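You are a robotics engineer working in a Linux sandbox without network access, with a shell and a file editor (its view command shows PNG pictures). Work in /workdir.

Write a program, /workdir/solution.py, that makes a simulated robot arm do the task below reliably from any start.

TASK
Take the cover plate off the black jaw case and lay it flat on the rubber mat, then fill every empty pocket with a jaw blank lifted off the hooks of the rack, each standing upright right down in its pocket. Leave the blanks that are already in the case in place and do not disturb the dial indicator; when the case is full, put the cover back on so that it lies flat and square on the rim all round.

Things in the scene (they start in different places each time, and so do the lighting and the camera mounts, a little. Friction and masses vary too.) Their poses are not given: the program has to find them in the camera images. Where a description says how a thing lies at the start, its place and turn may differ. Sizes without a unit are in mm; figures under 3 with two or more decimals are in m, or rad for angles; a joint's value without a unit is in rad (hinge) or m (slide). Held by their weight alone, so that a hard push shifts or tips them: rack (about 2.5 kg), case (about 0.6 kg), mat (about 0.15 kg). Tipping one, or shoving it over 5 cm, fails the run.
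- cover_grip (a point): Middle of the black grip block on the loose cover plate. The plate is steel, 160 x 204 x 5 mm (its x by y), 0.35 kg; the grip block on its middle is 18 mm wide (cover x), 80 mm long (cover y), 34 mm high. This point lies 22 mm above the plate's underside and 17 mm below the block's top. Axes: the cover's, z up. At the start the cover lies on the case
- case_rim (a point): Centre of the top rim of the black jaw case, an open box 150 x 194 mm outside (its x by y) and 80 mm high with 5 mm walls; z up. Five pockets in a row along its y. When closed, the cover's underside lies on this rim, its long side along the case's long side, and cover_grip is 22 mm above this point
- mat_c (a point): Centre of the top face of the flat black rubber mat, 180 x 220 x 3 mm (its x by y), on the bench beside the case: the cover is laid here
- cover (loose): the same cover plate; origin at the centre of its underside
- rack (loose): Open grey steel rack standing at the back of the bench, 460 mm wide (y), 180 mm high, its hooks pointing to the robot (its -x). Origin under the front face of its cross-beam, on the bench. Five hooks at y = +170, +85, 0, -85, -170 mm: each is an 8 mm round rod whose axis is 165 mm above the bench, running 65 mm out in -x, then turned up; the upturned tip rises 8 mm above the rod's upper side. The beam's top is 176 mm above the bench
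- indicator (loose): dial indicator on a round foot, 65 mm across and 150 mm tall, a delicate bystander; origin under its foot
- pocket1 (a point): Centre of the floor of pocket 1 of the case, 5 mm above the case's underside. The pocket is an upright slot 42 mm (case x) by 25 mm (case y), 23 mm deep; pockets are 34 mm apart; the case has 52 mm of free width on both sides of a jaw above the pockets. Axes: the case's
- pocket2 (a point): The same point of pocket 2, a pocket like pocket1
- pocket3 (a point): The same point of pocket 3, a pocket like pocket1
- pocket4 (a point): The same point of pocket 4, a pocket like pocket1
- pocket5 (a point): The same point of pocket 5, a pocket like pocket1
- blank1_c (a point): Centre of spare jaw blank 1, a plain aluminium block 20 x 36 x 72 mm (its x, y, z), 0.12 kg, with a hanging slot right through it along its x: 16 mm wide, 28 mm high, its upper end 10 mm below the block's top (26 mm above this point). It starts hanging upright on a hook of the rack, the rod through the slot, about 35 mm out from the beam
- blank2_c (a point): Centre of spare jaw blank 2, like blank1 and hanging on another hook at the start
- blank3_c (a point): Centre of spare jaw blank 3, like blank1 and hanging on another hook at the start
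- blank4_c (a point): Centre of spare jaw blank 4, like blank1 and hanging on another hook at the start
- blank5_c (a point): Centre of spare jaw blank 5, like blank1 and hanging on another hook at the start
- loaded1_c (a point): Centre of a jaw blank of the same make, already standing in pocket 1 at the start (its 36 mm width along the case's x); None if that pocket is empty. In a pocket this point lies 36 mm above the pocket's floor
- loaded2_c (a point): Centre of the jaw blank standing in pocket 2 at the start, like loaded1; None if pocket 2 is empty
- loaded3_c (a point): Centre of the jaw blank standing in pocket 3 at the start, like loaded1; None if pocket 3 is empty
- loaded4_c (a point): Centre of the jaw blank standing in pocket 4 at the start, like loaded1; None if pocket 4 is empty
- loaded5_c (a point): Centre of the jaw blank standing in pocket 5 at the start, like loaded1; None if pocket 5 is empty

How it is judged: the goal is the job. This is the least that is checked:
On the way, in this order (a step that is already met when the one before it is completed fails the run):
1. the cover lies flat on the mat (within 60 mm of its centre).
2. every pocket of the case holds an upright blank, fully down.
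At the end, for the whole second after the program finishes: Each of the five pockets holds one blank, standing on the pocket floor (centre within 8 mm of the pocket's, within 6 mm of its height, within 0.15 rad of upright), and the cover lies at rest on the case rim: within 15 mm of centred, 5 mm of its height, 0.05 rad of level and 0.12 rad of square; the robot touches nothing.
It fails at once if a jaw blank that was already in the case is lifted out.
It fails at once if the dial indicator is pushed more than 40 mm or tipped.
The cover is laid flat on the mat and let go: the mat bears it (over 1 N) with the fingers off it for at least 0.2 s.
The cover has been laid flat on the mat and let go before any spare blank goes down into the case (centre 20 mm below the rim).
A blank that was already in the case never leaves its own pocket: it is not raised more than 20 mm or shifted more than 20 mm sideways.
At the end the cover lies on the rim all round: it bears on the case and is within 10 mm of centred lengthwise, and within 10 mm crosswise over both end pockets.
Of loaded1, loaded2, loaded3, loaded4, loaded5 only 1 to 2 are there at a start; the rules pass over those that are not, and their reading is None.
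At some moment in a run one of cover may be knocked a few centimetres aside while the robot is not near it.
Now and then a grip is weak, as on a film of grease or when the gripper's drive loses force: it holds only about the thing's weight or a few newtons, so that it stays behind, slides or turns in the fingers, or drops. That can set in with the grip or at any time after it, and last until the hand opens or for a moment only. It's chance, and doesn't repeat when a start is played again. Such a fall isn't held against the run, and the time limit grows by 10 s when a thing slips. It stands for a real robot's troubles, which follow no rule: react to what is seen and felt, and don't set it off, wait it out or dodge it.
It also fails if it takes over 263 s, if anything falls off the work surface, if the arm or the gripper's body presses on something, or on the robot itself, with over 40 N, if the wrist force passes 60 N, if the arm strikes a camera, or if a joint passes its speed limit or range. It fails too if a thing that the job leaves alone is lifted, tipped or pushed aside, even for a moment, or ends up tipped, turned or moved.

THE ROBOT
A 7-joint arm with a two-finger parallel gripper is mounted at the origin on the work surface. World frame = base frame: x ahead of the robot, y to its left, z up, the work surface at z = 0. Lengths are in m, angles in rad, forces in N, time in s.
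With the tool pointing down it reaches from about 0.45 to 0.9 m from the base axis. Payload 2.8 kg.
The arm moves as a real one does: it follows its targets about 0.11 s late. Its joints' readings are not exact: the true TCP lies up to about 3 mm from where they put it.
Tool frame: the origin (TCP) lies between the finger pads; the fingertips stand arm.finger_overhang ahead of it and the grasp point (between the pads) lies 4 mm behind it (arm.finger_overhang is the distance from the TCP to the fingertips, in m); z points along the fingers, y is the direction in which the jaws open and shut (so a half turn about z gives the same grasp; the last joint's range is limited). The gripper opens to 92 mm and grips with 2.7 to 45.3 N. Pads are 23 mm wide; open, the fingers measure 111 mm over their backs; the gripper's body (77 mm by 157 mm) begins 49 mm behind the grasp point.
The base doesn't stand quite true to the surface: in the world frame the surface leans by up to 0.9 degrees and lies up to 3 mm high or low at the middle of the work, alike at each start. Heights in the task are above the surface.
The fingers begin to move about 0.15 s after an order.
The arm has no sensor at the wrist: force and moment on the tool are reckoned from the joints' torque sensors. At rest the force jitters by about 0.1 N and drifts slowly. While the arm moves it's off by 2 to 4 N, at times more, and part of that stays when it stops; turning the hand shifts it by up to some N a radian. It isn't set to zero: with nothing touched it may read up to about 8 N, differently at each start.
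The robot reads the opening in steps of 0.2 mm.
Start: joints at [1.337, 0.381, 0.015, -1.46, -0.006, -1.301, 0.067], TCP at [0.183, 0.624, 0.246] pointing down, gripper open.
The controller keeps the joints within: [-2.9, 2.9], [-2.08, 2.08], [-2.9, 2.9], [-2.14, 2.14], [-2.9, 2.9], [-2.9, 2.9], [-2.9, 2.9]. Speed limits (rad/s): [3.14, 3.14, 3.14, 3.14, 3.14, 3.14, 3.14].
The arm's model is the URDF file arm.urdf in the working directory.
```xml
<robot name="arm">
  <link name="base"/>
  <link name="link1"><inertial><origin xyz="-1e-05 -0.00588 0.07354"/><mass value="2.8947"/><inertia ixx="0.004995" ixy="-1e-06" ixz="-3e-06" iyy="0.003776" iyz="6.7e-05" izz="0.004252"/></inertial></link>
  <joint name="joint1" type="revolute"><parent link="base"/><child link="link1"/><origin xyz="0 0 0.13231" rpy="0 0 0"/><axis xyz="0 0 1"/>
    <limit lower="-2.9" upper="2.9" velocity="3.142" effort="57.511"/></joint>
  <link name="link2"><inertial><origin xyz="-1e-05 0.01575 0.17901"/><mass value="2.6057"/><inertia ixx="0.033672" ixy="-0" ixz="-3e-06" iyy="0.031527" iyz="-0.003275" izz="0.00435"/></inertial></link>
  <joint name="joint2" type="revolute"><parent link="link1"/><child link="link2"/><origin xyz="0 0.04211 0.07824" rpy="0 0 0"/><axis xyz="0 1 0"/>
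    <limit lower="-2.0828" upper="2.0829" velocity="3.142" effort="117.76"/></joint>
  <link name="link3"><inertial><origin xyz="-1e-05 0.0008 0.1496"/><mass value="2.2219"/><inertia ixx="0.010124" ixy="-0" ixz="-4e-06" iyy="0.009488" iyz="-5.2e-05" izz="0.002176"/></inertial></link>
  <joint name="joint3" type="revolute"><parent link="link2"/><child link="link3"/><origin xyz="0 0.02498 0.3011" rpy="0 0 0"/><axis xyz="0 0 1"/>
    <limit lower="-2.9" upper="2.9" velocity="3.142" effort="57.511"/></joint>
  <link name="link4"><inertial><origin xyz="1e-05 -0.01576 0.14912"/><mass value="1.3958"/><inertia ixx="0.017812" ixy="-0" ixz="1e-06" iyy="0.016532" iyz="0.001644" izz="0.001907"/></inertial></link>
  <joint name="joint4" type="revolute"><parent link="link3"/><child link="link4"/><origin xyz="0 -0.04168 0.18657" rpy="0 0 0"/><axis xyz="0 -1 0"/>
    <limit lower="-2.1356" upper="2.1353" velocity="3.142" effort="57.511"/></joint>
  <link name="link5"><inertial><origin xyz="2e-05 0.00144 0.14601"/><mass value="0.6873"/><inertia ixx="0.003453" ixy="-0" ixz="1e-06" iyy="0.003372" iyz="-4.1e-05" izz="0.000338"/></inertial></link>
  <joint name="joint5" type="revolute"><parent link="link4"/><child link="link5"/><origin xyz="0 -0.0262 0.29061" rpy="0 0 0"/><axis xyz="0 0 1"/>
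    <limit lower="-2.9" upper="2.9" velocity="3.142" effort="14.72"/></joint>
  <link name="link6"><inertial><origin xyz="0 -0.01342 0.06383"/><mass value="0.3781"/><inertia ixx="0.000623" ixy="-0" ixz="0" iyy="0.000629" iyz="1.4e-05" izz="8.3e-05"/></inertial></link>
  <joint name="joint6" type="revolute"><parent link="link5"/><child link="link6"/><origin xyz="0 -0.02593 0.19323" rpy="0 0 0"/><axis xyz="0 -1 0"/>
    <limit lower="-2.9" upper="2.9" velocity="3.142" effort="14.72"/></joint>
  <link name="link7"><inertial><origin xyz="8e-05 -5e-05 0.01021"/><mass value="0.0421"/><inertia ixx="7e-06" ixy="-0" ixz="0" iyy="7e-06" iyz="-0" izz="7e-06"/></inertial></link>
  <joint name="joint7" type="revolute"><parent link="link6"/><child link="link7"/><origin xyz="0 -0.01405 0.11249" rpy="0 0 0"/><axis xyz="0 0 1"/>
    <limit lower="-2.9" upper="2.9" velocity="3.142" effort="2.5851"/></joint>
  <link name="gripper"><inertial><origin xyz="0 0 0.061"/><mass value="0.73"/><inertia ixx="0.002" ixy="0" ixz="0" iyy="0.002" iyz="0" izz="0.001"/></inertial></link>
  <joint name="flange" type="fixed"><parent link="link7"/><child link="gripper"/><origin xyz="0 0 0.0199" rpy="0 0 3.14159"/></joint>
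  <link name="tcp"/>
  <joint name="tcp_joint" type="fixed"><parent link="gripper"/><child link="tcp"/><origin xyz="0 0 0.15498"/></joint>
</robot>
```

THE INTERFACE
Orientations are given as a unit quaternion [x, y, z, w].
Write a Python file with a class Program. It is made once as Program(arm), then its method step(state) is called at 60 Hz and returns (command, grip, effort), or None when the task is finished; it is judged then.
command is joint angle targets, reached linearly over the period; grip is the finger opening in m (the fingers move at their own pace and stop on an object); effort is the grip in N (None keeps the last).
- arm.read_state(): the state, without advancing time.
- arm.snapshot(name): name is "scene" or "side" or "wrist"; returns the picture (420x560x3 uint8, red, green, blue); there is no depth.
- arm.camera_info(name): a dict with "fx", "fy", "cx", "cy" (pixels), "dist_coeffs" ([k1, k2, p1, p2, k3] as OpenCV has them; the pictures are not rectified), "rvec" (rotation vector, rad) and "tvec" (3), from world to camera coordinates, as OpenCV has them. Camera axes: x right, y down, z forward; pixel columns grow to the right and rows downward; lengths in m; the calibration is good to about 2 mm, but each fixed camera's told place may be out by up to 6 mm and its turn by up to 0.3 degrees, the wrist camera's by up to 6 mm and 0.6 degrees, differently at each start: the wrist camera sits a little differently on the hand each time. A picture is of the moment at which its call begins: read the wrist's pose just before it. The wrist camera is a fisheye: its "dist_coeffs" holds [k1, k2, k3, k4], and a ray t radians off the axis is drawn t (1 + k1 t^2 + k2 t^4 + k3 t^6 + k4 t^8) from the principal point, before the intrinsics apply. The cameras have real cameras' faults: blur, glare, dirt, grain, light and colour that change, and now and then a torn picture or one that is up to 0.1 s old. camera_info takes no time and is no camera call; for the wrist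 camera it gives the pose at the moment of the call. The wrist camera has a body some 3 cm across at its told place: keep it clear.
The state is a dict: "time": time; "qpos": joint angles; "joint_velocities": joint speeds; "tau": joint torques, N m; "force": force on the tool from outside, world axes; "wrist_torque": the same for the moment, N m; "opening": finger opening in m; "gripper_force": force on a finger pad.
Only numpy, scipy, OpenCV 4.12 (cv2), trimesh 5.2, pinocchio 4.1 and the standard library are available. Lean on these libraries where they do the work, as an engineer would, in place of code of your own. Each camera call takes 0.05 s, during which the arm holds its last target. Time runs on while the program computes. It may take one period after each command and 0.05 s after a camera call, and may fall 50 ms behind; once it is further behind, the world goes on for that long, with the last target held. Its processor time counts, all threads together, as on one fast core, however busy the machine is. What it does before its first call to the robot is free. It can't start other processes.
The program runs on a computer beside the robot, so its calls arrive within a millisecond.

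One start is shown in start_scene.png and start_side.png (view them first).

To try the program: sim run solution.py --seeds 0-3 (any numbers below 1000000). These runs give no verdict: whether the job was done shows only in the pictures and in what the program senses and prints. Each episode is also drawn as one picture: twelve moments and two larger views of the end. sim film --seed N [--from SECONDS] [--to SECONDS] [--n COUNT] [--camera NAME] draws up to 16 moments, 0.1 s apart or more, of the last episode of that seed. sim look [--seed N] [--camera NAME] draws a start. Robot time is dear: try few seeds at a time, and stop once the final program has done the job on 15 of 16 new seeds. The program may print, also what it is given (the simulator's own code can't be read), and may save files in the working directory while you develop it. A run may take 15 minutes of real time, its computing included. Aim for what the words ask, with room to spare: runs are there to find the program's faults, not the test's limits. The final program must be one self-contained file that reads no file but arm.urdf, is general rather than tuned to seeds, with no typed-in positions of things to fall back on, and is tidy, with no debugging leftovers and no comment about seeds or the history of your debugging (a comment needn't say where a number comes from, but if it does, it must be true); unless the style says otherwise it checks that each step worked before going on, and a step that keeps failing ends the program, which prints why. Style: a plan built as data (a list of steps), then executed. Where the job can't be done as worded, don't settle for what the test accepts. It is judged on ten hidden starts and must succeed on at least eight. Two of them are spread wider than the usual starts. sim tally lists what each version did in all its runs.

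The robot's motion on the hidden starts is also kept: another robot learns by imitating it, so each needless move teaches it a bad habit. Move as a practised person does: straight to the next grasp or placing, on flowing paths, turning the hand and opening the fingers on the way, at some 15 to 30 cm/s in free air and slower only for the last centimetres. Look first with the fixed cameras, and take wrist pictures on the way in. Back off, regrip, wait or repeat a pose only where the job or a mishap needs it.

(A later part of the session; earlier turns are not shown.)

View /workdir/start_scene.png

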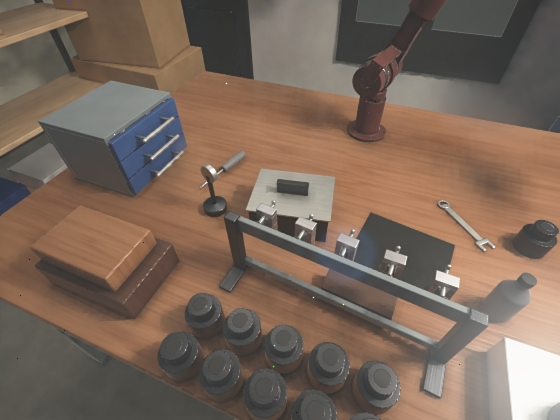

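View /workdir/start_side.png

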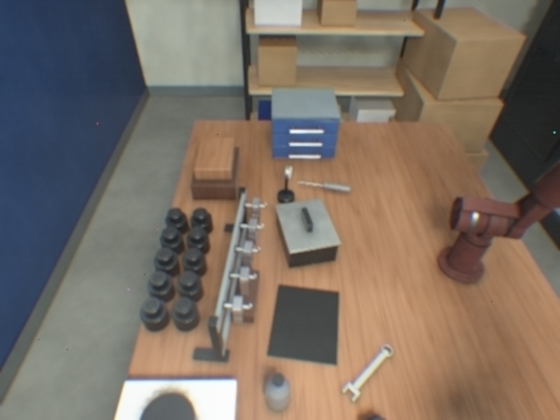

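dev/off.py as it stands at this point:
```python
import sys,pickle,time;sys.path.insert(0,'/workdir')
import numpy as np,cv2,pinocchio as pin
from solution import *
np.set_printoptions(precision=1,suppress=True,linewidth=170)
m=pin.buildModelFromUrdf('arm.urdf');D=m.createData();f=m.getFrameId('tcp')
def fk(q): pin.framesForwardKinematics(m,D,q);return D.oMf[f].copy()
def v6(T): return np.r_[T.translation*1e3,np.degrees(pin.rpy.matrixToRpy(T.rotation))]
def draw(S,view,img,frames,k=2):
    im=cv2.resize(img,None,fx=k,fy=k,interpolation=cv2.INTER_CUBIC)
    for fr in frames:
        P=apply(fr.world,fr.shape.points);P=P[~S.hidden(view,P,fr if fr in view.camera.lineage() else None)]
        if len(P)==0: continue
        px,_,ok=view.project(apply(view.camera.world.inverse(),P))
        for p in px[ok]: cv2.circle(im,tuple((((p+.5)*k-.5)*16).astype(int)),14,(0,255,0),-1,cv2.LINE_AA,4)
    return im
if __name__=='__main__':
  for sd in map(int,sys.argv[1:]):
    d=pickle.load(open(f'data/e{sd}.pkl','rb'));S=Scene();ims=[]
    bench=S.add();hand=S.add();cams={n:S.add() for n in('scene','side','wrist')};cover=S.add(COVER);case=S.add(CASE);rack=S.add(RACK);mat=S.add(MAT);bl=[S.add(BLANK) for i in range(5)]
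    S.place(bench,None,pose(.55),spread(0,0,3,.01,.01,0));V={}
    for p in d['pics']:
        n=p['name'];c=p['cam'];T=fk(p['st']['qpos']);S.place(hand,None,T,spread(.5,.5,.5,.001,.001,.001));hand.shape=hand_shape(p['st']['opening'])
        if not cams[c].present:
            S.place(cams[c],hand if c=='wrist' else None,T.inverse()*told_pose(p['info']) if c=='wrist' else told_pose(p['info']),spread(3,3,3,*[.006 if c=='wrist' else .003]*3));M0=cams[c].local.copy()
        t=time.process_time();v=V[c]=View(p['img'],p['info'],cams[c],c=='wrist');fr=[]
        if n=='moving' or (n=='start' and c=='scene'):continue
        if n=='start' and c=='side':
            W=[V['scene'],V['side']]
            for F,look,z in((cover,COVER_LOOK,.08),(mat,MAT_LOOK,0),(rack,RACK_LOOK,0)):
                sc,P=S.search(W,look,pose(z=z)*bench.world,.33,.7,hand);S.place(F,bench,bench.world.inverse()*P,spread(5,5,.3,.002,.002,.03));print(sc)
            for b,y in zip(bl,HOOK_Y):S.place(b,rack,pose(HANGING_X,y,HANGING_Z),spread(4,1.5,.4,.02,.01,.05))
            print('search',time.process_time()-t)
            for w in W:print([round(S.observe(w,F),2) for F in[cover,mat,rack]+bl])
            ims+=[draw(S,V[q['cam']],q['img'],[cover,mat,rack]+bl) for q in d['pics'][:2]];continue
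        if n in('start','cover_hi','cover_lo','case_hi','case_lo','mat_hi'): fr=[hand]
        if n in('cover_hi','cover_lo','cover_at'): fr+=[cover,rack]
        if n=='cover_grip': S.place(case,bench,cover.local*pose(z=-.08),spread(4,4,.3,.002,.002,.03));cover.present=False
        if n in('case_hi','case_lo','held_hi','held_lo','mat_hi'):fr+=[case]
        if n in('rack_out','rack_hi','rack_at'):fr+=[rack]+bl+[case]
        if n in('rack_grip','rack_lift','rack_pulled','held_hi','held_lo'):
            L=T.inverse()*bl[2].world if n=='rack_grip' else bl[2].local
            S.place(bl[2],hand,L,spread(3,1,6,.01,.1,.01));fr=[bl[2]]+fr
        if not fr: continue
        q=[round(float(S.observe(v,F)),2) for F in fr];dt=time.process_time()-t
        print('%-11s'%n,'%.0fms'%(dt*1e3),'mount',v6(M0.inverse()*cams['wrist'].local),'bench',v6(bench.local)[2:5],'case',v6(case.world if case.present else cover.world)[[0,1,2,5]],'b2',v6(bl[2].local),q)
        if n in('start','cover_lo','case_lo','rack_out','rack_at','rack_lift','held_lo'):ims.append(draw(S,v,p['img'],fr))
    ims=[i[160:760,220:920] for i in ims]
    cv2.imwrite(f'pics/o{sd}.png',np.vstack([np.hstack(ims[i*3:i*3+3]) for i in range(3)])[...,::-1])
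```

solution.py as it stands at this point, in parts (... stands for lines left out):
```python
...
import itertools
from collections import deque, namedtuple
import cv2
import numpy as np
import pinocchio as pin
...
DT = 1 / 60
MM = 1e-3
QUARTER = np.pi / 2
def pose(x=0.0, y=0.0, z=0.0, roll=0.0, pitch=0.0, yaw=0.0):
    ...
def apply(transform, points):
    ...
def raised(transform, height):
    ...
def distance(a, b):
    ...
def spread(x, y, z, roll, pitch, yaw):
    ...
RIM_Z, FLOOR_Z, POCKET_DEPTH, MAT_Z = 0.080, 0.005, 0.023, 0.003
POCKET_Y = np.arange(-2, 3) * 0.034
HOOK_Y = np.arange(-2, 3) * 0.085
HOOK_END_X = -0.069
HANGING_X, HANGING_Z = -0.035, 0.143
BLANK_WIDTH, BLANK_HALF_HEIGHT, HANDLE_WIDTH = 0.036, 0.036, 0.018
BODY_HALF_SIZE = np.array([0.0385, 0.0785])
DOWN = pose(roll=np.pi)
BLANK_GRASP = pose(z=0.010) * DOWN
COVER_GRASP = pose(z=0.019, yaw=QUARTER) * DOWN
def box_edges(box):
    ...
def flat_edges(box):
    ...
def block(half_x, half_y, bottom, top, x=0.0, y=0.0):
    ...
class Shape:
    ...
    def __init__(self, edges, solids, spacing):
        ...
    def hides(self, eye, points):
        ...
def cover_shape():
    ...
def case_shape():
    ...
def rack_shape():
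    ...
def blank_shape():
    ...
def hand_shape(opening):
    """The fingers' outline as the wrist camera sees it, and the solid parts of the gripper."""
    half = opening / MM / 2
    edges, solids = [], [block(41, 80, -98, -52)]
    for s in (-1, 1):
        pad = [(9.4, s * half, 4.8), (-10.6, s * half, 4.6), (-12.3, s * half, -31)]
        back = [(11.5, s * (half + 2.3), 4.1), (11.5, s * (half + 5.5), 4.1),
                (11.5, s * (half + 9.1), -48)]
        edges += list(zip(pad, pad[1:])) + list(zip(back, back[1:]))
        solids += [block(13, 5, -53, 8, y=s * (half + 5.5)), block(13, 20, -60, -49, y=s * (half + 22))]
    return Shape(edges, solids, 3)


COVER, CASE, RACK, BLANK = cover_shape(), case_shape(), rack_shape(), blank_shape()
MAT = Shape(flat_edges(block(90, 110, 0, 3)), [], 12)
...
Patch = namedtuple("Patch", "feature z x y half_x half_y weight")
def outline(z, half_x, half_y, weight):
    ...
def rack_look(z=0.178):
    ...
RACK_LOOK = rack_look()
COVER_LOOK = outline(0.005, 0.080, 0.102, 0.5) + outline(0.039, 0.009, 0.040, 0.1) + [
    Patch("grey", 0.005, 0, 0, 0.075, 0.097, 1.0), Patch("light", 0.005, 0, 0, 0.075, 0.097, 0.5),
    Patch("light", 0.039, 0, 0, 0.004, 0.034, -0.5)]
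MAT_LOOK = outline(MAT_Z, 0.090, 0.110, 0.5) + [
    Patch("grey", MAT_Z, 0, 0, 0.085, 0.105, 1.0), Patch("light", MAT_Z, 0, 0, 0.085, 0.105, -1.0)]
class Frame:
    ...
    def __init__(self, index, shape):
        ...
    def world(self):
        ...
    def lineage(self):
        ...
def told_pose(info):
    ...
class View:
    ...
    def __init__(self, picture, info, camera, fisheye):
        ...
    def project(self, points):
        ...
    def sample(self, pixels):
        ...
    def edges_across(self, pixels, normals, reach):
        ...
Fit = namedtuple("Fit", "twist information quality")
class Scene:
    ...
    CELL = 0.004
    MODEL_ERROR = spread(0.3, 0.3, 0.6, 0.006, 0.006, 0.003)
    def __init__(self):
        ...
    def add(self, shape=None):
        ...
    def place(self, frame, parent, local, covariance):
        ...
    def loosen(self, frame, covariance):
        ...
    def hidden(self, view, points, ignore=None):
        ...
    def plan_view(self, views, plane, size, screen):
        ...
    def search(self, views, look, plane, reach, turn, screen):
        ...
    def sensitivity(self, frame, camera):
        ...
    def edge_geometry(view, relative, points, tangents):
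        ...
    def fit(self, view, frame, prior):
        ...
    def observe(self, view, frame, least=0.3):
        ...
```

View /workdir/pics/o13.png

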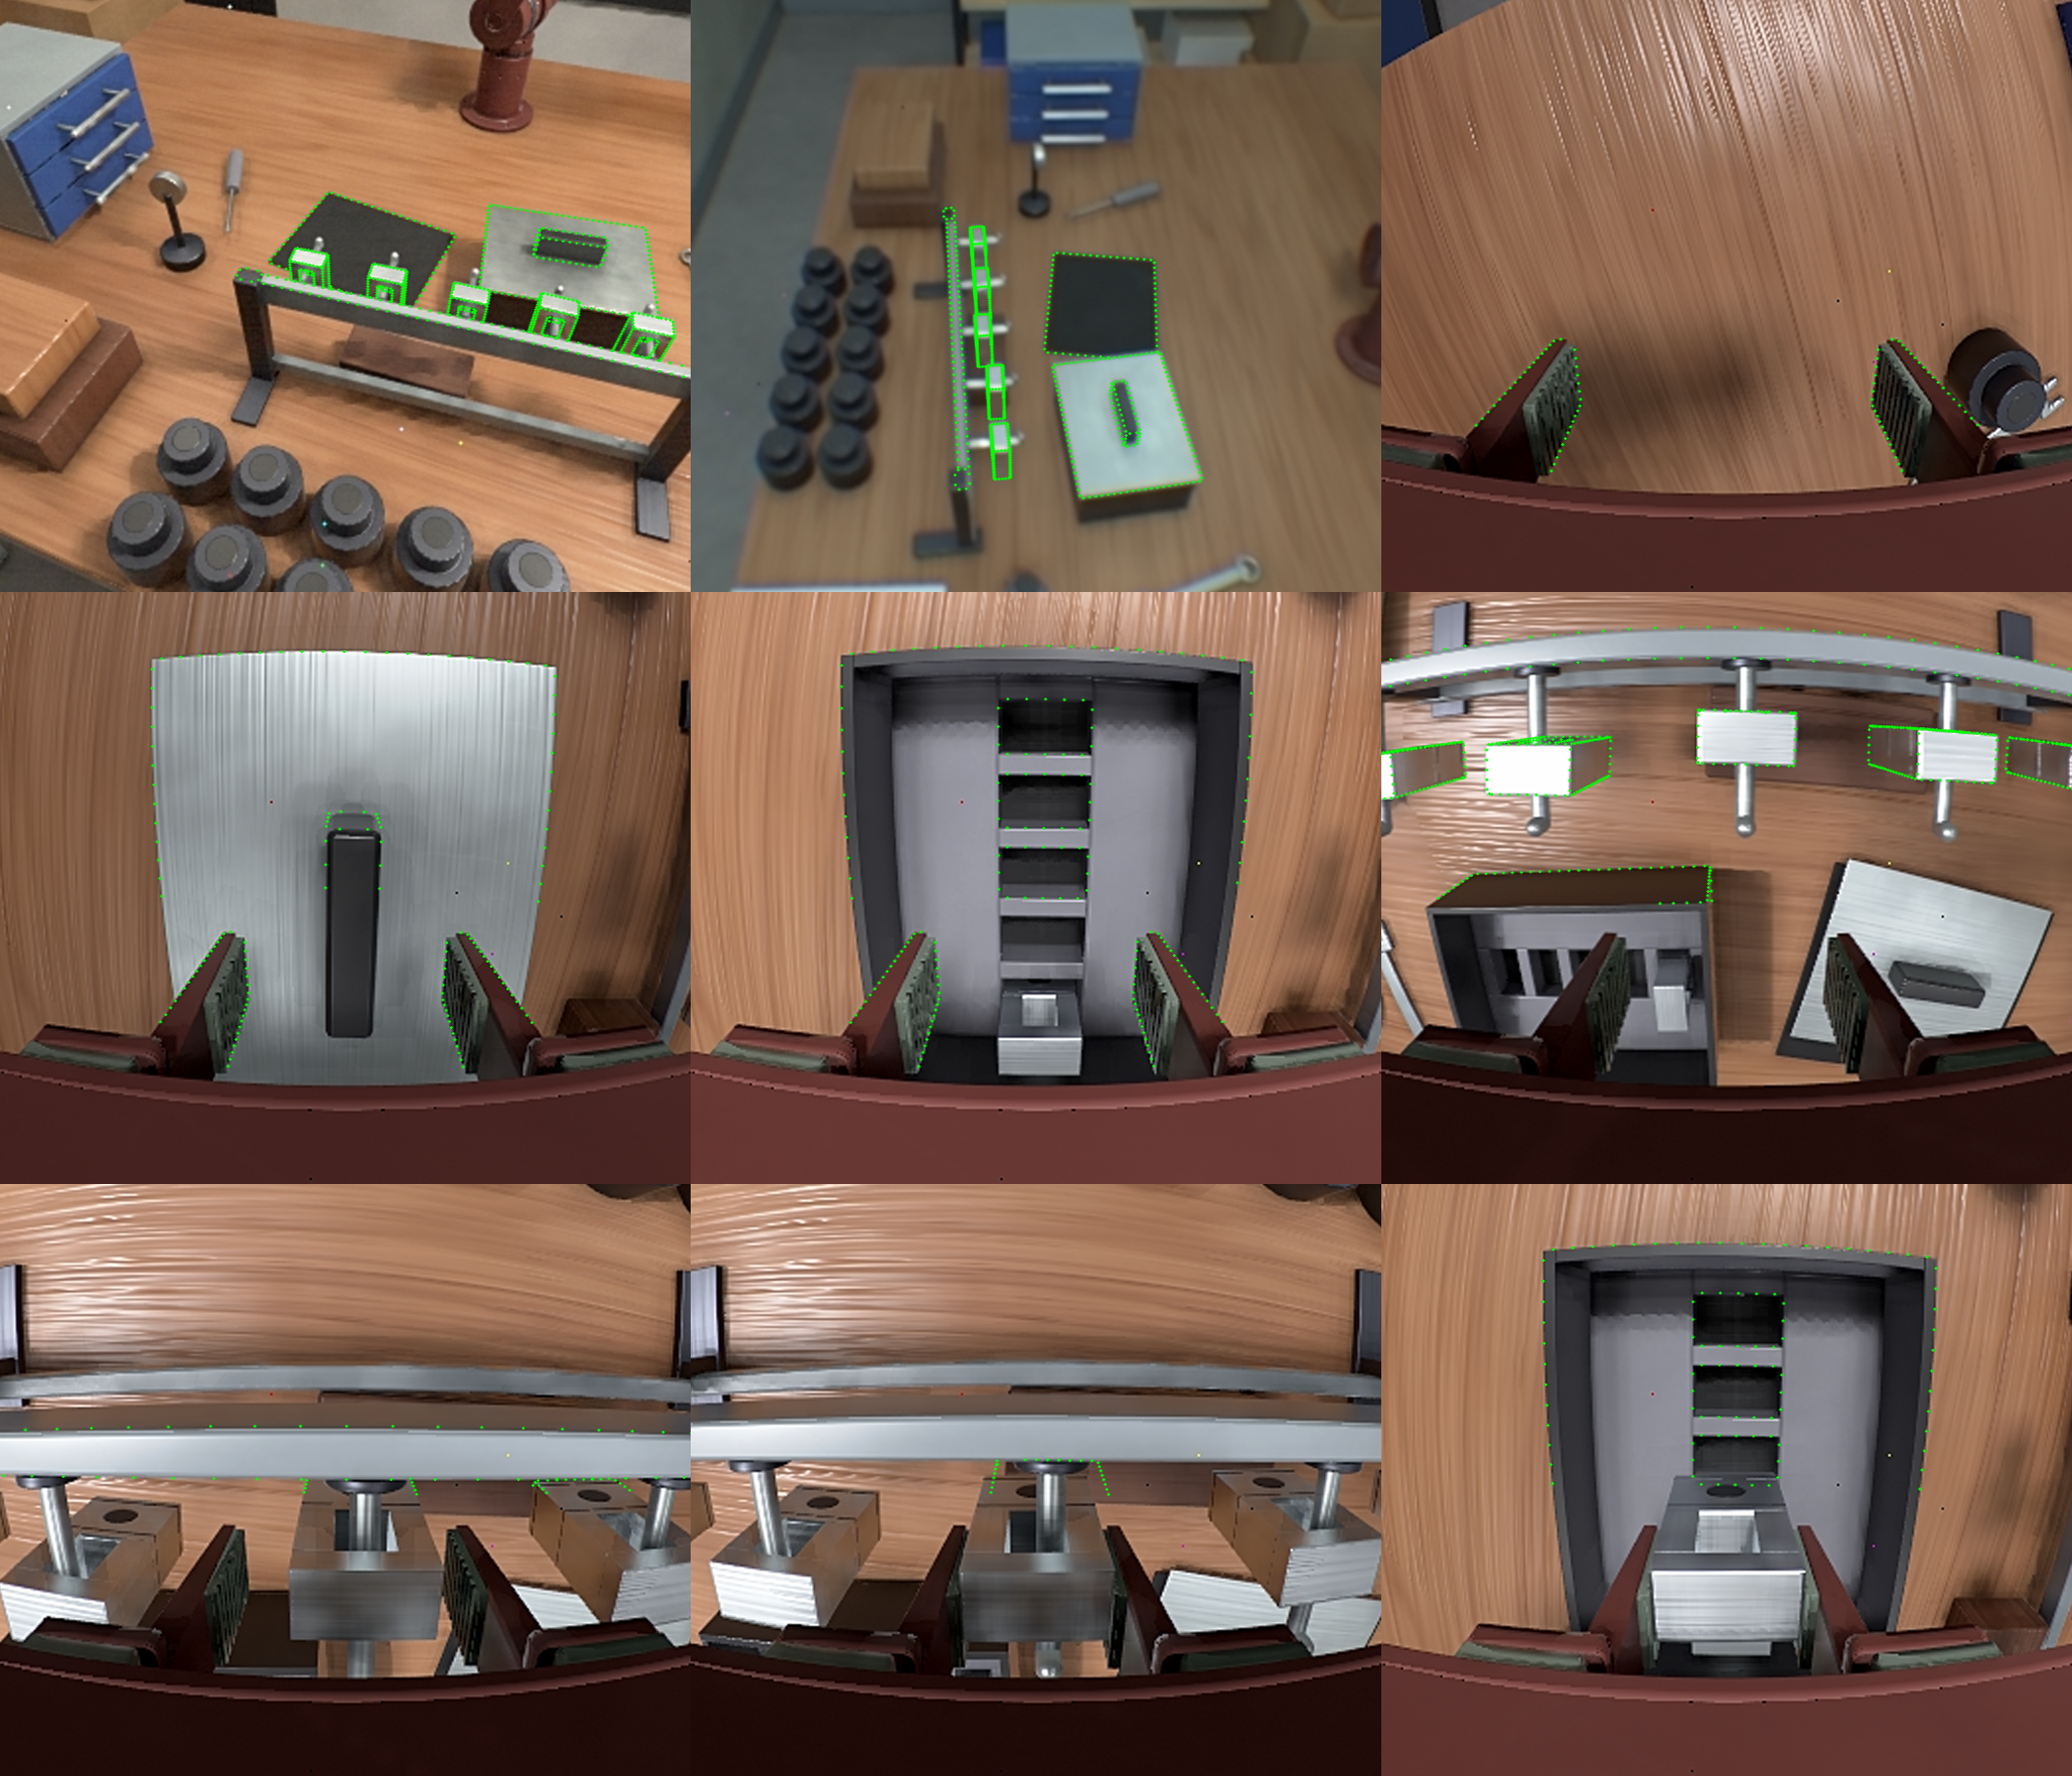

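```bash
cd /workdir; python3 - <<'E'
s=open('solution.py').read()
s=s.replace("[block(41, 80, -98, -52)]","[block(21, 80, -110, -72)]").replace("block(13, 20, -60, -49, y=s * (half + 22))","block(13, 20, -72, -49, y=s * (half + 22))")
open('solution.py','w').write(s)
s=open('dev/off.py').read()
s=s.replace("            S.place(bl[2],hand,L,","            if n=='rack_grip': L=pose(L.translation[0],0,L.translation[2])*DOWN\n            S.place(bl[2],hand,L,")
s=s.replace("        if n in('start','cover_lo'","""        for F,qq in zip(fr,q):
            if qq>.3: RES.append((id(F.shape) if F is not hand else 0,)+resid(S,v,F))
        if n in('start','cover_lo'""")
s=s.replace("if __name__","""RES=[]
def resid(S,v,F):
    sh=F.shape;idx=np.where(~S.hidden(v,apply(F.world,sh.points),F if F in v.camera.lineage() else None))[0]
    px,n,mo,w=S.edge_geometry(v,v.camera.world.inverse()*F.world,sh.points[idx],sh.tangents[idx]);st,of=v.edges_across(px,n,6)
    mt=st*np.exp(-.5*(of/3)**2);k=mt.argmax(1);r=np.arange(len(k));ok=(w>0)&(mt[r,k]>.3)
    eid=np.r_[0,np.cumsum((np.linalg.norm(np.diff(sh.points,axis=0)-sh.tangents[:-1],axis=1)>1e-6))]
    return eid[idx][ok],mo[ok,:3],of[r,k][ok],sh.points[idx][ok]
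def report():
    for nm,i in(('hand',0),('rack',id(RACK)),('cover',id(COVER)),('case',id(CASE)),('blank',id(BLANK))):
        R=[r for r in RES if r[0]==i];e,A,b,P=[np.concatenate([r[k] for r in R]) for k in(1,2,3,4)];print(nm)
        for k in np.unique(e):
            s=e==k
            if s.sum()<15: continue
            w=np.ones(s.sum());a=A[s]*1e-3
            for it in range(5):
                x=np.linalg.solve(a.T@(a*w[:,None])+.02*s.sum()*np.eye(3),a.T@(w*b[s]));w=1/(1+(a@x-b[s])**2)
            print('  ',k,s.sum(),P[s].mean(0)*1e3,'shift',x,'px %.2f'%np.median(b[s]))
if __name__""")+"  report()\n"
open('dev/off.py','w').write(s)
E
python3 dev/off.py 13 14 15
```

View /workdir/pics/o15.png

```text
2.858027696609497
2.752467632293701
2.952436685562134
search 0.5520690309999999
[np.float64(0.57), np.float64(0.76), np.float64(0.62), np.float64(0.51), np.float64(0.56), np.float64(0.54), np.float64(0.55), np.float64(0.41)]
[np.float64(0.51), np.float64(0.65), np.float64(0.34), np.float64(0.47), np.float64(0.46), np.float64(0.51), np.float64(0.58), np.float64(0.4)]
start       16ms mount [-2.6  0.1  0.8 -0.  -0.2 -0.1] bench [ 0.5  0.2 -0.2] case [439.5 161.6  80.6   7. ] b2 [-30.   -0.  143.   -0.2  -0.   -0.5] [0.73]
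cover_hi    26ms mount [-2.5  0.5  0.6  0.1 -0.3 -0.2] bench [ 1.4  0.2 -0.3] case [442.5 159.   81.4   6.9] b2 [-30.1   0.  143.   -0.2  -0.   -0.4] [0.83, 0.86, 0.65]
cover_lo    28ms mount [-2.4  0.5  0.6  0.1 -0.3 -0.2] bench [ 1.4  0.3 -0.3] case [442.6 158.6  81.4   6.9] b2 [-30.1   0.  143.   -0.2  -0.   -0.4] [0.86, 0.85, 0.94]
cover_at    23ms mount [-2.5  0.3  0.7  0.  -0.3 -0.2] bench [ 1.4  0.3 -0.3] case [442.7 158.3  81.5   6.8] b2 [-30.1   0.  143.   -0.2  -0.   -0.4] [0.76, 0.03]
mat_hi      32ms mount [-2.5  0.   0.8 -0.1 -0.3 -0.1] bench [ 1.9  0.2 -0.3] case [442.1 162.4   1.8   7. ] b2 [-30.1   0.  143.   -0.2  -0.   -0.5] [0.78, 0.63]
case_hi     53ms mount [-2.   0.2  0.7 -0.1 -0.4  0.1] bench [ 1.9  0.3 -0.3] case [444.  162.6   2.3   6.6] b2 [-30.    0.1 143.   -0.2  -0.   -0.4] [0.66, 0.64]
case_lo     46ms mount [-2.   0.2  0.7 -0.  -0.4  0.1] bench [ 2.   0.3 -0.3] case [444.4 162.8   2.7   6.6] b2 [-30.    0.2 143.   -0.3  -0.   -0.4] [0.62, 0.78]
rack_out    80ms mount [-2.1  0.1  0.7 -0.1 -0.4  0.1] bench [ 2.1  0.3 -0.3] case [444.4 162.6   2.6   6.6] b2 [-30.1   0.1 143.   -0.2  -0.   -0.8] [0.41, 0.59, 0.69, 0.76, 0.51, 0.77, 0.6]
rack_hi     110ms mount [-2.1  0.1  0.7 -0.1 -0.4  0.1] bench [ 2.   0.3 -0.3] case [444.4 162.7   2.5   6.6] b2 [-30.2  -0.1 143.   -0.3  -0.1  -1. ] [0.42, 0.53, 0.55, 0.56, 0.64, 0.61, 0.57]
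rack_at     67ms mount [-2.1  0.1  0.7 -0.1 -0.4  0.1] bench [ 2.   0.3 -0.3] case [444.3 162.7   2.6   6.6] b2 [-30.3  -0.1 143.1  -0.3  -0.1  -0.9] [0.51, 0.54, 0.56, 0.72, 0.62, 0.63, 0.66]
rack_grip   16ms mount [-2.1  0.1  0.7 -0.1 -0.4  0.1] bench [ 2.   0.3 -0.3] case [444.3 162.7   2.5   6.6] b2 [   4.5   -0.     6.1 -179.8    0.4   -0.1] [0.61]
rack_lift   15ms mount [-2.1  0.1  0.7 -0.1 -0.4  0.1] bench [ 2.   0.3 -0.3] case [444.3 162.7   2.5   6.6] b2 [   4.6   -0.     6.1 -179.7    0.6   -0.2] [0.6]
rack_pulled 14ms mount [-2.1  0.1  0.7 -0.1 -0.4  0.1] bench [ 2.   0.3 -0.3] case [444.3 162.7   2.5   6.6] b2 [   4.6   -0.1    5.7 -179.6    0.3   -0.3] [0.62]
held_hi     18ms mount [-2.   0.1  0.7 -0.1 -0.4  0.1] bench [ 2.   0.4 -0.3] case [444.4 162.8   2.7   6.6] b2 [   3.6   -0.1    8.8 -179.7    1.    -0.2] [0.72, 0.7]
held_lo     18ms mount [-2.   0.1  0.7 -0.1 -0.4  0.1] bench [ 2.1  0.4 -0.3] case [444.5 162.8   2.9   6.6] b2 [   3.7   -0.1    9.5 -179.7    1.8   -0.2] [0.64, 0.78]
2.763683557510376
2.377041816711426
2.789958953857422
search 0.4782284749999999
[np.float64(0.62), np.float64(0.86), np.float64(0.54), np.float64(0.46), np.float64(0.54), np.float64(0.55), np.float64(0.44), np.float64(0.43)]
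[np.float64(0.63), np.float64(0.74), np.float64(0.32), np.float64(0.49), np.float64(0.5), np.float64(0.45), np.float64(0.56), np.float64(0.53)]
start       9ms mount [-1.5 -1.6 -1.1  0.   0.1  0.1] bench [ 0.6  0.4 -0.1] case [466.7 139.4  81.4  -8.9] b2 [-30.9  -0.2 143.   -0.2   0.1  -0.1] [0.83]
cover_hi    21ms mount [-1.6 -1.1 -1.3  0.2  0.1  0. ] bench [ 0.8  0.4 -0.2] case [465.8 136.   81.3  -9. ] b2 [-31.   -0.3 143.   -0.1   0.1  -0.1] [0.81, 0.87, 0.65]
cover_lo    21ms mount [-1.7 -1.2 -1.3  0.2  0.1  0. ] bench [ 0.8  0.4 -0.2] case [465.8 135.5  81.3  -9. ] b2 [-31.1  -0.4 143.   -0.1   0.1  -0.1] [0.87, 0.84, 0.64]
cover_at    16ms mount [-1.7 -1.3 -1.2  0.2  0.1  0. ] bench [ 0.9  0.4 -0.2] case [465.8 135.3  81.4  -9. ] b2 [-31.1  -0.4 143.   -0.1   0.1  -0.1] [0.74, 0.21]
mat_hi      36ms mount [-1.8 -1.2 -1.3  0.2  0.2 -0. ] bench [ 1.   0.4 -0.2] case [466.1 135.8   1.5  -9. ] b2 [-31.1  -0.4 143.   -0.1   0.1  -0.1] [0.74, 0.29]
case_hi     41ms mount [-1.9 -1.2 -1.3  0.2  0.2 -0. ] bench [ 0.9  0.4 -0.2] case [464.8 137.1   1.4  -8.8] b2 [-31.1  -0.4 143.   -0.1   0.1  -0.1] [0.85, 0.31]
case_lo     35ms mount [-1.9 -1.2 -1.3  0.2  0.2 -0. ] bench [ 1.   0.4 -0.3] case [464.9 137.1   1.5  -8.8] b2 [-31.1  -0.4 143.   -0.1   0.1  -0.1] [0.86, 0.27]
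rack_out    96ms mount [-2.  -1.3 -1.3  0.1  0.2 -0. ] bench [ 1.   0.4 -0.3] case [464.8 137.    1.4  -8.8] b2 [-30.9  -0.5 143.   -0.1   0.   -0.6] [0.4, 0.86, 0.79, 0.91, 0.56, 0.61, 0.21]
rack_hi     69ms mount [-1.9 -1.4 -1.2  0.   0.2 -0. ] bench [ 0.9  0.4 -0.2] case [465.5 136.4   1.3  -8.7] b2 [-31.   -0.7 143.   -0.1   0.   -0.6] [0.43, 0.58, 0.59, 0.67, 0.63, 0.46, 0.31]
rack_at     66ms mount [-1.9 -1.4 -1.2  0.1  0.2 -0. ] bench [ 0.9  0.4 -0.2] case [465.4 136.5   1.4  -8.7] b2 [-31.   -0.8 143.   -0.2  -0.1  -0.5] [0.54, 0.52, 0.63, 0.6, 0.57, 0.42, 0.0]
rack_grip   19ms mount [-1.9 -1.4 -1.2  0.1  0.2 -0. ] bench [ 0.9  0.4 -0.2] case [465.4 136.5   1.4  -8.7] b2 [   3.     0.     7.4 -179.9    0.4   -0. ] [0.56]
rack_lift   16ms mount [-1.9 -1.4 -1.2  0.1  0.2 -0. ] bench [ 0.9  0.4 -0.2] case [465.4 136.5   1.4  -8.7] b2 [   2.8    0.     6.6 -179.8   -0.6   -0. ] [0.5]
rack_pulled 21ms mount [-1.9 -1.4 -1.2  0.   0.2 -0. ] bench [ 0.9  0.4 -0.2] case [465.4 136.4   1.4  -8.7] b2 [   3.3    0.     6.5 -179.8   -0.     0.1] [0.6]
held_hi     26ms mount [-1.9 -1.4 -1.2  0.1  0.2 -0. ] bench [ 1.   0.4 -0.2] case [466.2 136.6   1.7  -9.2] b2 [   3.3   -0.1    6.5 -179.9    0.3    0. ] [0.62, 0.41]
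held_lo     25ms mount [-1.9 -1.4 -1.2  0.1  0.2 -0.1] bench [ 1.1  0.5 -0.2] case [466.4 136.6   1.9  -9.3] b2 [   3.6   -0.1    6.6 -179.9    0.9    0. ] [0.6, 0.47]
2.9172725677490234
2.4130945205688477
2.927814245223999
search 0.4048358099999998
[np.float64(0.7), np.float64(0.81), np.float64(0.61), np.float64(0.37), np.float64(0.45), np.float64(0.57), np.float64(0.53), np.float64(0.47)]
[np.float64(0.54), np.float64(0.58), np.float64(0.31), np.float64(0.49), np.float64(0.6), np.float64(0.49), np.float64(0.57), np.float64(0.53)]
start       12ms mount [ 4.7  1.2  2.2  0.1  0.3 -0. ] bench [-1.4  0.2 -0.1] case [483.  135.3  79.1   5.6] b2 [-35.9   0.  143.   -0.    0.    1.4] [0.82]
cover_hi    24ms mount [5.1 1.5 2.3 0.2 0.1 0. ] bench [ 0.2  0.2 -0.1] case [484.3 136.5  80.6   5.7] b2 [-36.1   0.  143.   -0.    0.    1.4] [0.75, 0.54, 0.64]
cover_lo    21ms mount [5.  1.8 2.2 0.3 0.2 0. ] bench [ 0.6  0.2 -0.2] case [484.6 135.4  80.9   5.8] b2 [-36.2   0.  143.   -0.    0.    1.5] [0.83, 0.62, 0.87]
cover_at    16ms mount [4.9 1.7 2.2 0.3 0.2 0. ] bench [ 0.8  0.2 -0.1] case [484.7 135.2  81.    5.8] b2 [-36.1   0.  143.   -0.    0.    1.5] [0.56, 0.17]
mat_hi      26ms mount [4.9 2.  1.9 0.4 0.2 0. ] bench [ 1.   0.2 -0.2] case [480.3 132.2   1.3   5.2] b2 [-36.1   0.  143.   -0.    0.    1.5] [0.68, 0.7]
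case_hi     35ms mount [5.1 2.2 1.8 0.5 0.1 0.1] bench [ 1.4  0.2 -0.1] case [481.2 132.3   2.    5.1] b2 [-36.    0.  143.   -0.    0.    1.5] [0.66, 0.59]
case_lo     36ms mount [5.1 2.3 1.8 0.5 0.1 0.2] bench [ 1.7  0.3 -0.1] case [481.4 132.7   2.4   5.1] b2 [-36.    0.  143.   -0.1   0.    1.5] [0.68, 0.68]
rack_out    100ms mount [5.  2.6 1.7 0.6 0.1 0.2] bench [ 1.2  0.4 -0.1] case [481.2 133.1   2.4   5.2] b2 [-36.1   0.4 143.   -0.4  -0.    2.4] [0.37, 0.53, 0.36, 0.66, 0.73, 0.51, 0.47]
rack_hi     103ms mount [5.1 2.6 1.7 0.6 0.1 0.2] bench [ 1.3  0.4 -0.1] case [481.2 133.2   2.4   5.1] b2 [-36.1  -0.6 142.9  -0.4   0.    2.6] [0.42, 0.58, 0.53, 0.57, 0.56, 0.46, 0.51]
rack_at     54ms mount [5.  2.6 1.7 0.7 0.1 0.2] bench [ 1.5  0.4 -0.1] case [481.2 133.2   2.5   5.1] b2 [-36.1  -0.8 143.   -0.3   0.1   2.8] [0.46, 0.58, 0.59, 0.57, 0.51, 0.39, 0.74]
rack_grip   11ms mount [5.  2.6 1.7 0.7 0.1 0.2] bench [ 1.5  0.4 -0.1] case [481.2 133.2   2.5   5.1] b2 [ -0.9  -0.2   7.2 179.9  -0.2   0.2] [0.48]
rack_lift   11ms mount [5.  2.6 1.8 0.7 0.1 0.2] bench [ 1.5  0.4 -0.1] case [481.2 133.2   2.5   5.2] b2 [  1.6   0.1   6.2 179.7   3.    0.5] [0.45]
rack_pulled 11ms mount [5.  2.6 1.7 0.7 0.1 0.2] bench [ 1.5  0.4 -0.1] case [481.2 133.2   2.5   5.1] b2 [ -0.6  -0.1  11.5 179.9   0.3   0.3] [0.55]
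held_hi     20ms mount [5.1 2.6 1.7 0.7 0.1 0.2] bench [ 1.6  0.4 -0.1] case [481.2 133.2   2.7   5.1] b2 [ -2.5  -0.   13.4 179.7  -0.4   0.2] [0.57, 0.61]
held_lo     19ms mount [5.1 2.6 1.7 0.7 0.1 0.2] bench [ 1.6  0.4 -0.1] case [481.3 133.2   2.7   5.1] b2 [ -1.1  -0.1  12.5 179.7   1.3   0.1] [0.56, 0.67]
hand
   0 125 [ -0.7 -32.7   4.7] shift [ 0.   0.1 -0. ] px 0.14
   1 215 [-11.5 -32.7 -13.2] shift [ 0.3  0.2 -0. ] px 0.13
   2 18 [ 11.5 -36.6   4.1] shift [-0.2 -0.  -0. ] px 0.30
   3 306 [ 11.5 -40.  -21.9] shift [-0.2 -0.3  0. ] px -0.15
   4 122 [-0.6 32.7  4.7] shift [ 0.  -0.1 -0.1] px -0.08
   5 211 [-11.5  32.7 -13.4] shift [ 0.1 -0.2 -0. ] px -0.28
   6 17 [11.5 36.7  4.1] shift [-0.3 -0.  -0. ] px -0.45
   7 288 [ 11.5  40.1 -22. ] shift [-0.1  0.4  0. ] px 0.44
rack
   0 465 [  0.   21.6 176. ] shift [0.2 0.  0.5] px -0.31
   1 423 [ 12.  14. 176.] shift [-0.9  0.   0.4] px 1.12
   6 22 [  0.  219.5 180. ] shift [ 0.8  0.  -1.1] px -0.85
   7 22 [  8. 208. 180.] shift [ 0.  -1.4  0.5] px -0.54
   8 18 [  8. 232. 180.] shift [-0.   0.2  0.1] px 0.06
cover
   0 154 [-80.   32.2   5. ] shift [ 0.1 -0.   0.3] px 0.01
   1 32 [   0. -102.    5.] shift [-0.  -0.1  0.1] px -0.17
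   2 120 [  0. 102.   5.] shift [ 0.  -0.1  0.1] px -0.12
   3 160 [80. 31.  5.] shift [-0.1 -0.   0.2] px -0.04
   7 80 [-9.  2. 39.] shift [ 0.2 -0.  -0.1] px -0.22
   9 17 [-9.  40.  24.2] shift [ 0.8  0.2 -0. ] px 1.09
   11 16 [ 0.6 40.  39. ] shift [-0.  -0.1 -0.7] px 0.03
   13 29 [ 9.  -1.2  5. ] shift [-0.1 -0.   0. ] px 0.17
   14 82 [ 9.   2.8 39. ] shift [-0.1 -0.  -0.2] px 0.10
   15 31 [ 9.  40.  23.5] shift [-1.  -1.7 -0. ] px -1.87
case
   0 35 [-75.  -97.   35.8] shift [-0.2  0.8  0. ] px -0.26
   2 102 [  5.6 -97.    0. ] shift [ 0.   0.1 -0.1] px -0.01
   3 216 [-75.   16.1  80. ] shift [-0.1  0.   0.1] px 0.18
   4 139 [  6.5 -97.   80. ] shift [-0.   0.1  0.4] px -0.04
   7 223 [ 3.4 97.  80. ] shift [-0.  -0.1  0.2] px -0.11
   8 82 [ 75.  -97.   40.6] shift [0.3 0.2 0. ] px -0.18
   9 98 [ 75.  -12.1   0. ] shift [ 0.   0.  -0.1] px -0.04
   10 259 [75.  13.8 80. ] shift [0.2 0.  0.3] px -0.33
   11 47 [75.  97.  45.2] shift [-0.1  0.2 -0. ] px 0.11
   12 17 [-21.  -66.5  28. ] shift [-0.4 -0.  -0.5] px 0.25
   13 27 [ -0.  -80.5  28. ] shift [-0.  -0.8  2.5] px -0.39
   14 37 [  2.3 -55.5  28. ] shift [ 0.  -0.   0.2] px -0.14
   15 30 [ 21.  -67.4  28. ] shift [0.3 0.  0.3] px -0.10
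   16 20 [-21.  -34.4  28. ] shift [ 0.   0.  -0.3] px -0.09
   17 39 [  0.4 -46.5  28. ] shift [-0.   0.1  0.2] px 0.04
   18 36 [ -0.  -21.5  28. ] shift [ 0.  -0.   0.6] px -0.17
   19 22 [ 21.  -34.4  28. ] shift [ 0.4 -0.   0.4] px -0.31
   20 24 [-21.   0.  28.] shift [ 0.1  0.  -0.1] px -0.12
   21 40 [ -0.  -12.5  28. ] shift [-0.  -0.1  0.4] px -0.14
   22 53 [ 1.3 12.5 28. ] shift [-0.  -0.   0.6] px -0.18
   23 32 [21.   0.3 28. ] shift [0.2 0.  0.3] px -0.18
   24 29 [-21.   35.1  28. ] shift [-0.1 -0.   0.2] px -0.01
   25 32 [ 1.3 21.5 28. ] shift [-0.   0.   0.3] px 0.02
   26 59 [-0.4 46.5 28. ] shift [ 0.  -0.   0.1] px -0.05
   27 33 [21. 34. 28.] shift [-0.  -0.   0.1] px -0.14
   28 33 [-21.  68.  28.] shift [ 0.2 -0.  -0.1] px -0.13
   29 59 [-0.  55.5 28. ] shift [0.  0.2 0. ] px 0.22
   30 59 [-0.  80.5 28. ] shift [ 0.  -0.4 -0.3] px -0.31
   31 36 [21. 68. 28.] shift [ 0.2 -0.   0.2] px -0.19
blank
   0 276 [-10.  -18.    4.6] shift [ 0.1 -0.2  0. ] px 0.07
   2 84 [  0.4 -18.  -36. ] shift [ 0.  -0.3  0.9] px 0.09
   3 479 [-10.   -0.4  36. ] shift [0.2 0.  0.3] px -0.06
   4 272 [  0.1 -18.   36. ] shift [0.  0.  0.3] px -0.09
   5 283 [-10.   18.    4.5] shift [0.1 0.3 0. ] px -0.00
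   6 76 [  0.4  18.  -36. ] shift [ 0.  -0.2  0.6] px -0.40
   7 270 [ 0.2 18.  36. ] shift [ 0.  -0.1  0.4] px -0.12
   8 831 [ 10.  -18.    1.2] shift [ 0.1 -0.1 -0. ] px 0.04
   9 420 [ 10.   -0.1 -36. ] shift [0.1 0.  0.2] px 0.01
   10 496 [10.  -0.1 36. ] shift [-0.2  0.  -0.2] px 0.17
   11 829 [10.  18.   1.3] shift [ 0.1  0.1 -0. ] px -0.05
   16 361 [10.  -8.  12.2] shift [-0.1 -0.  -0. ] px 0.05
   17 196 [10.   0.1 -2. ] shift [-0.  -0.   0.3] px 0.09
   18 206 [10.   0.1 26. ] shift [-0.2  0.  -0.1] px 0.29
   19 366 [10.   8.  11.9] shift [-0.  -0.1  0. ] px 0.07
```

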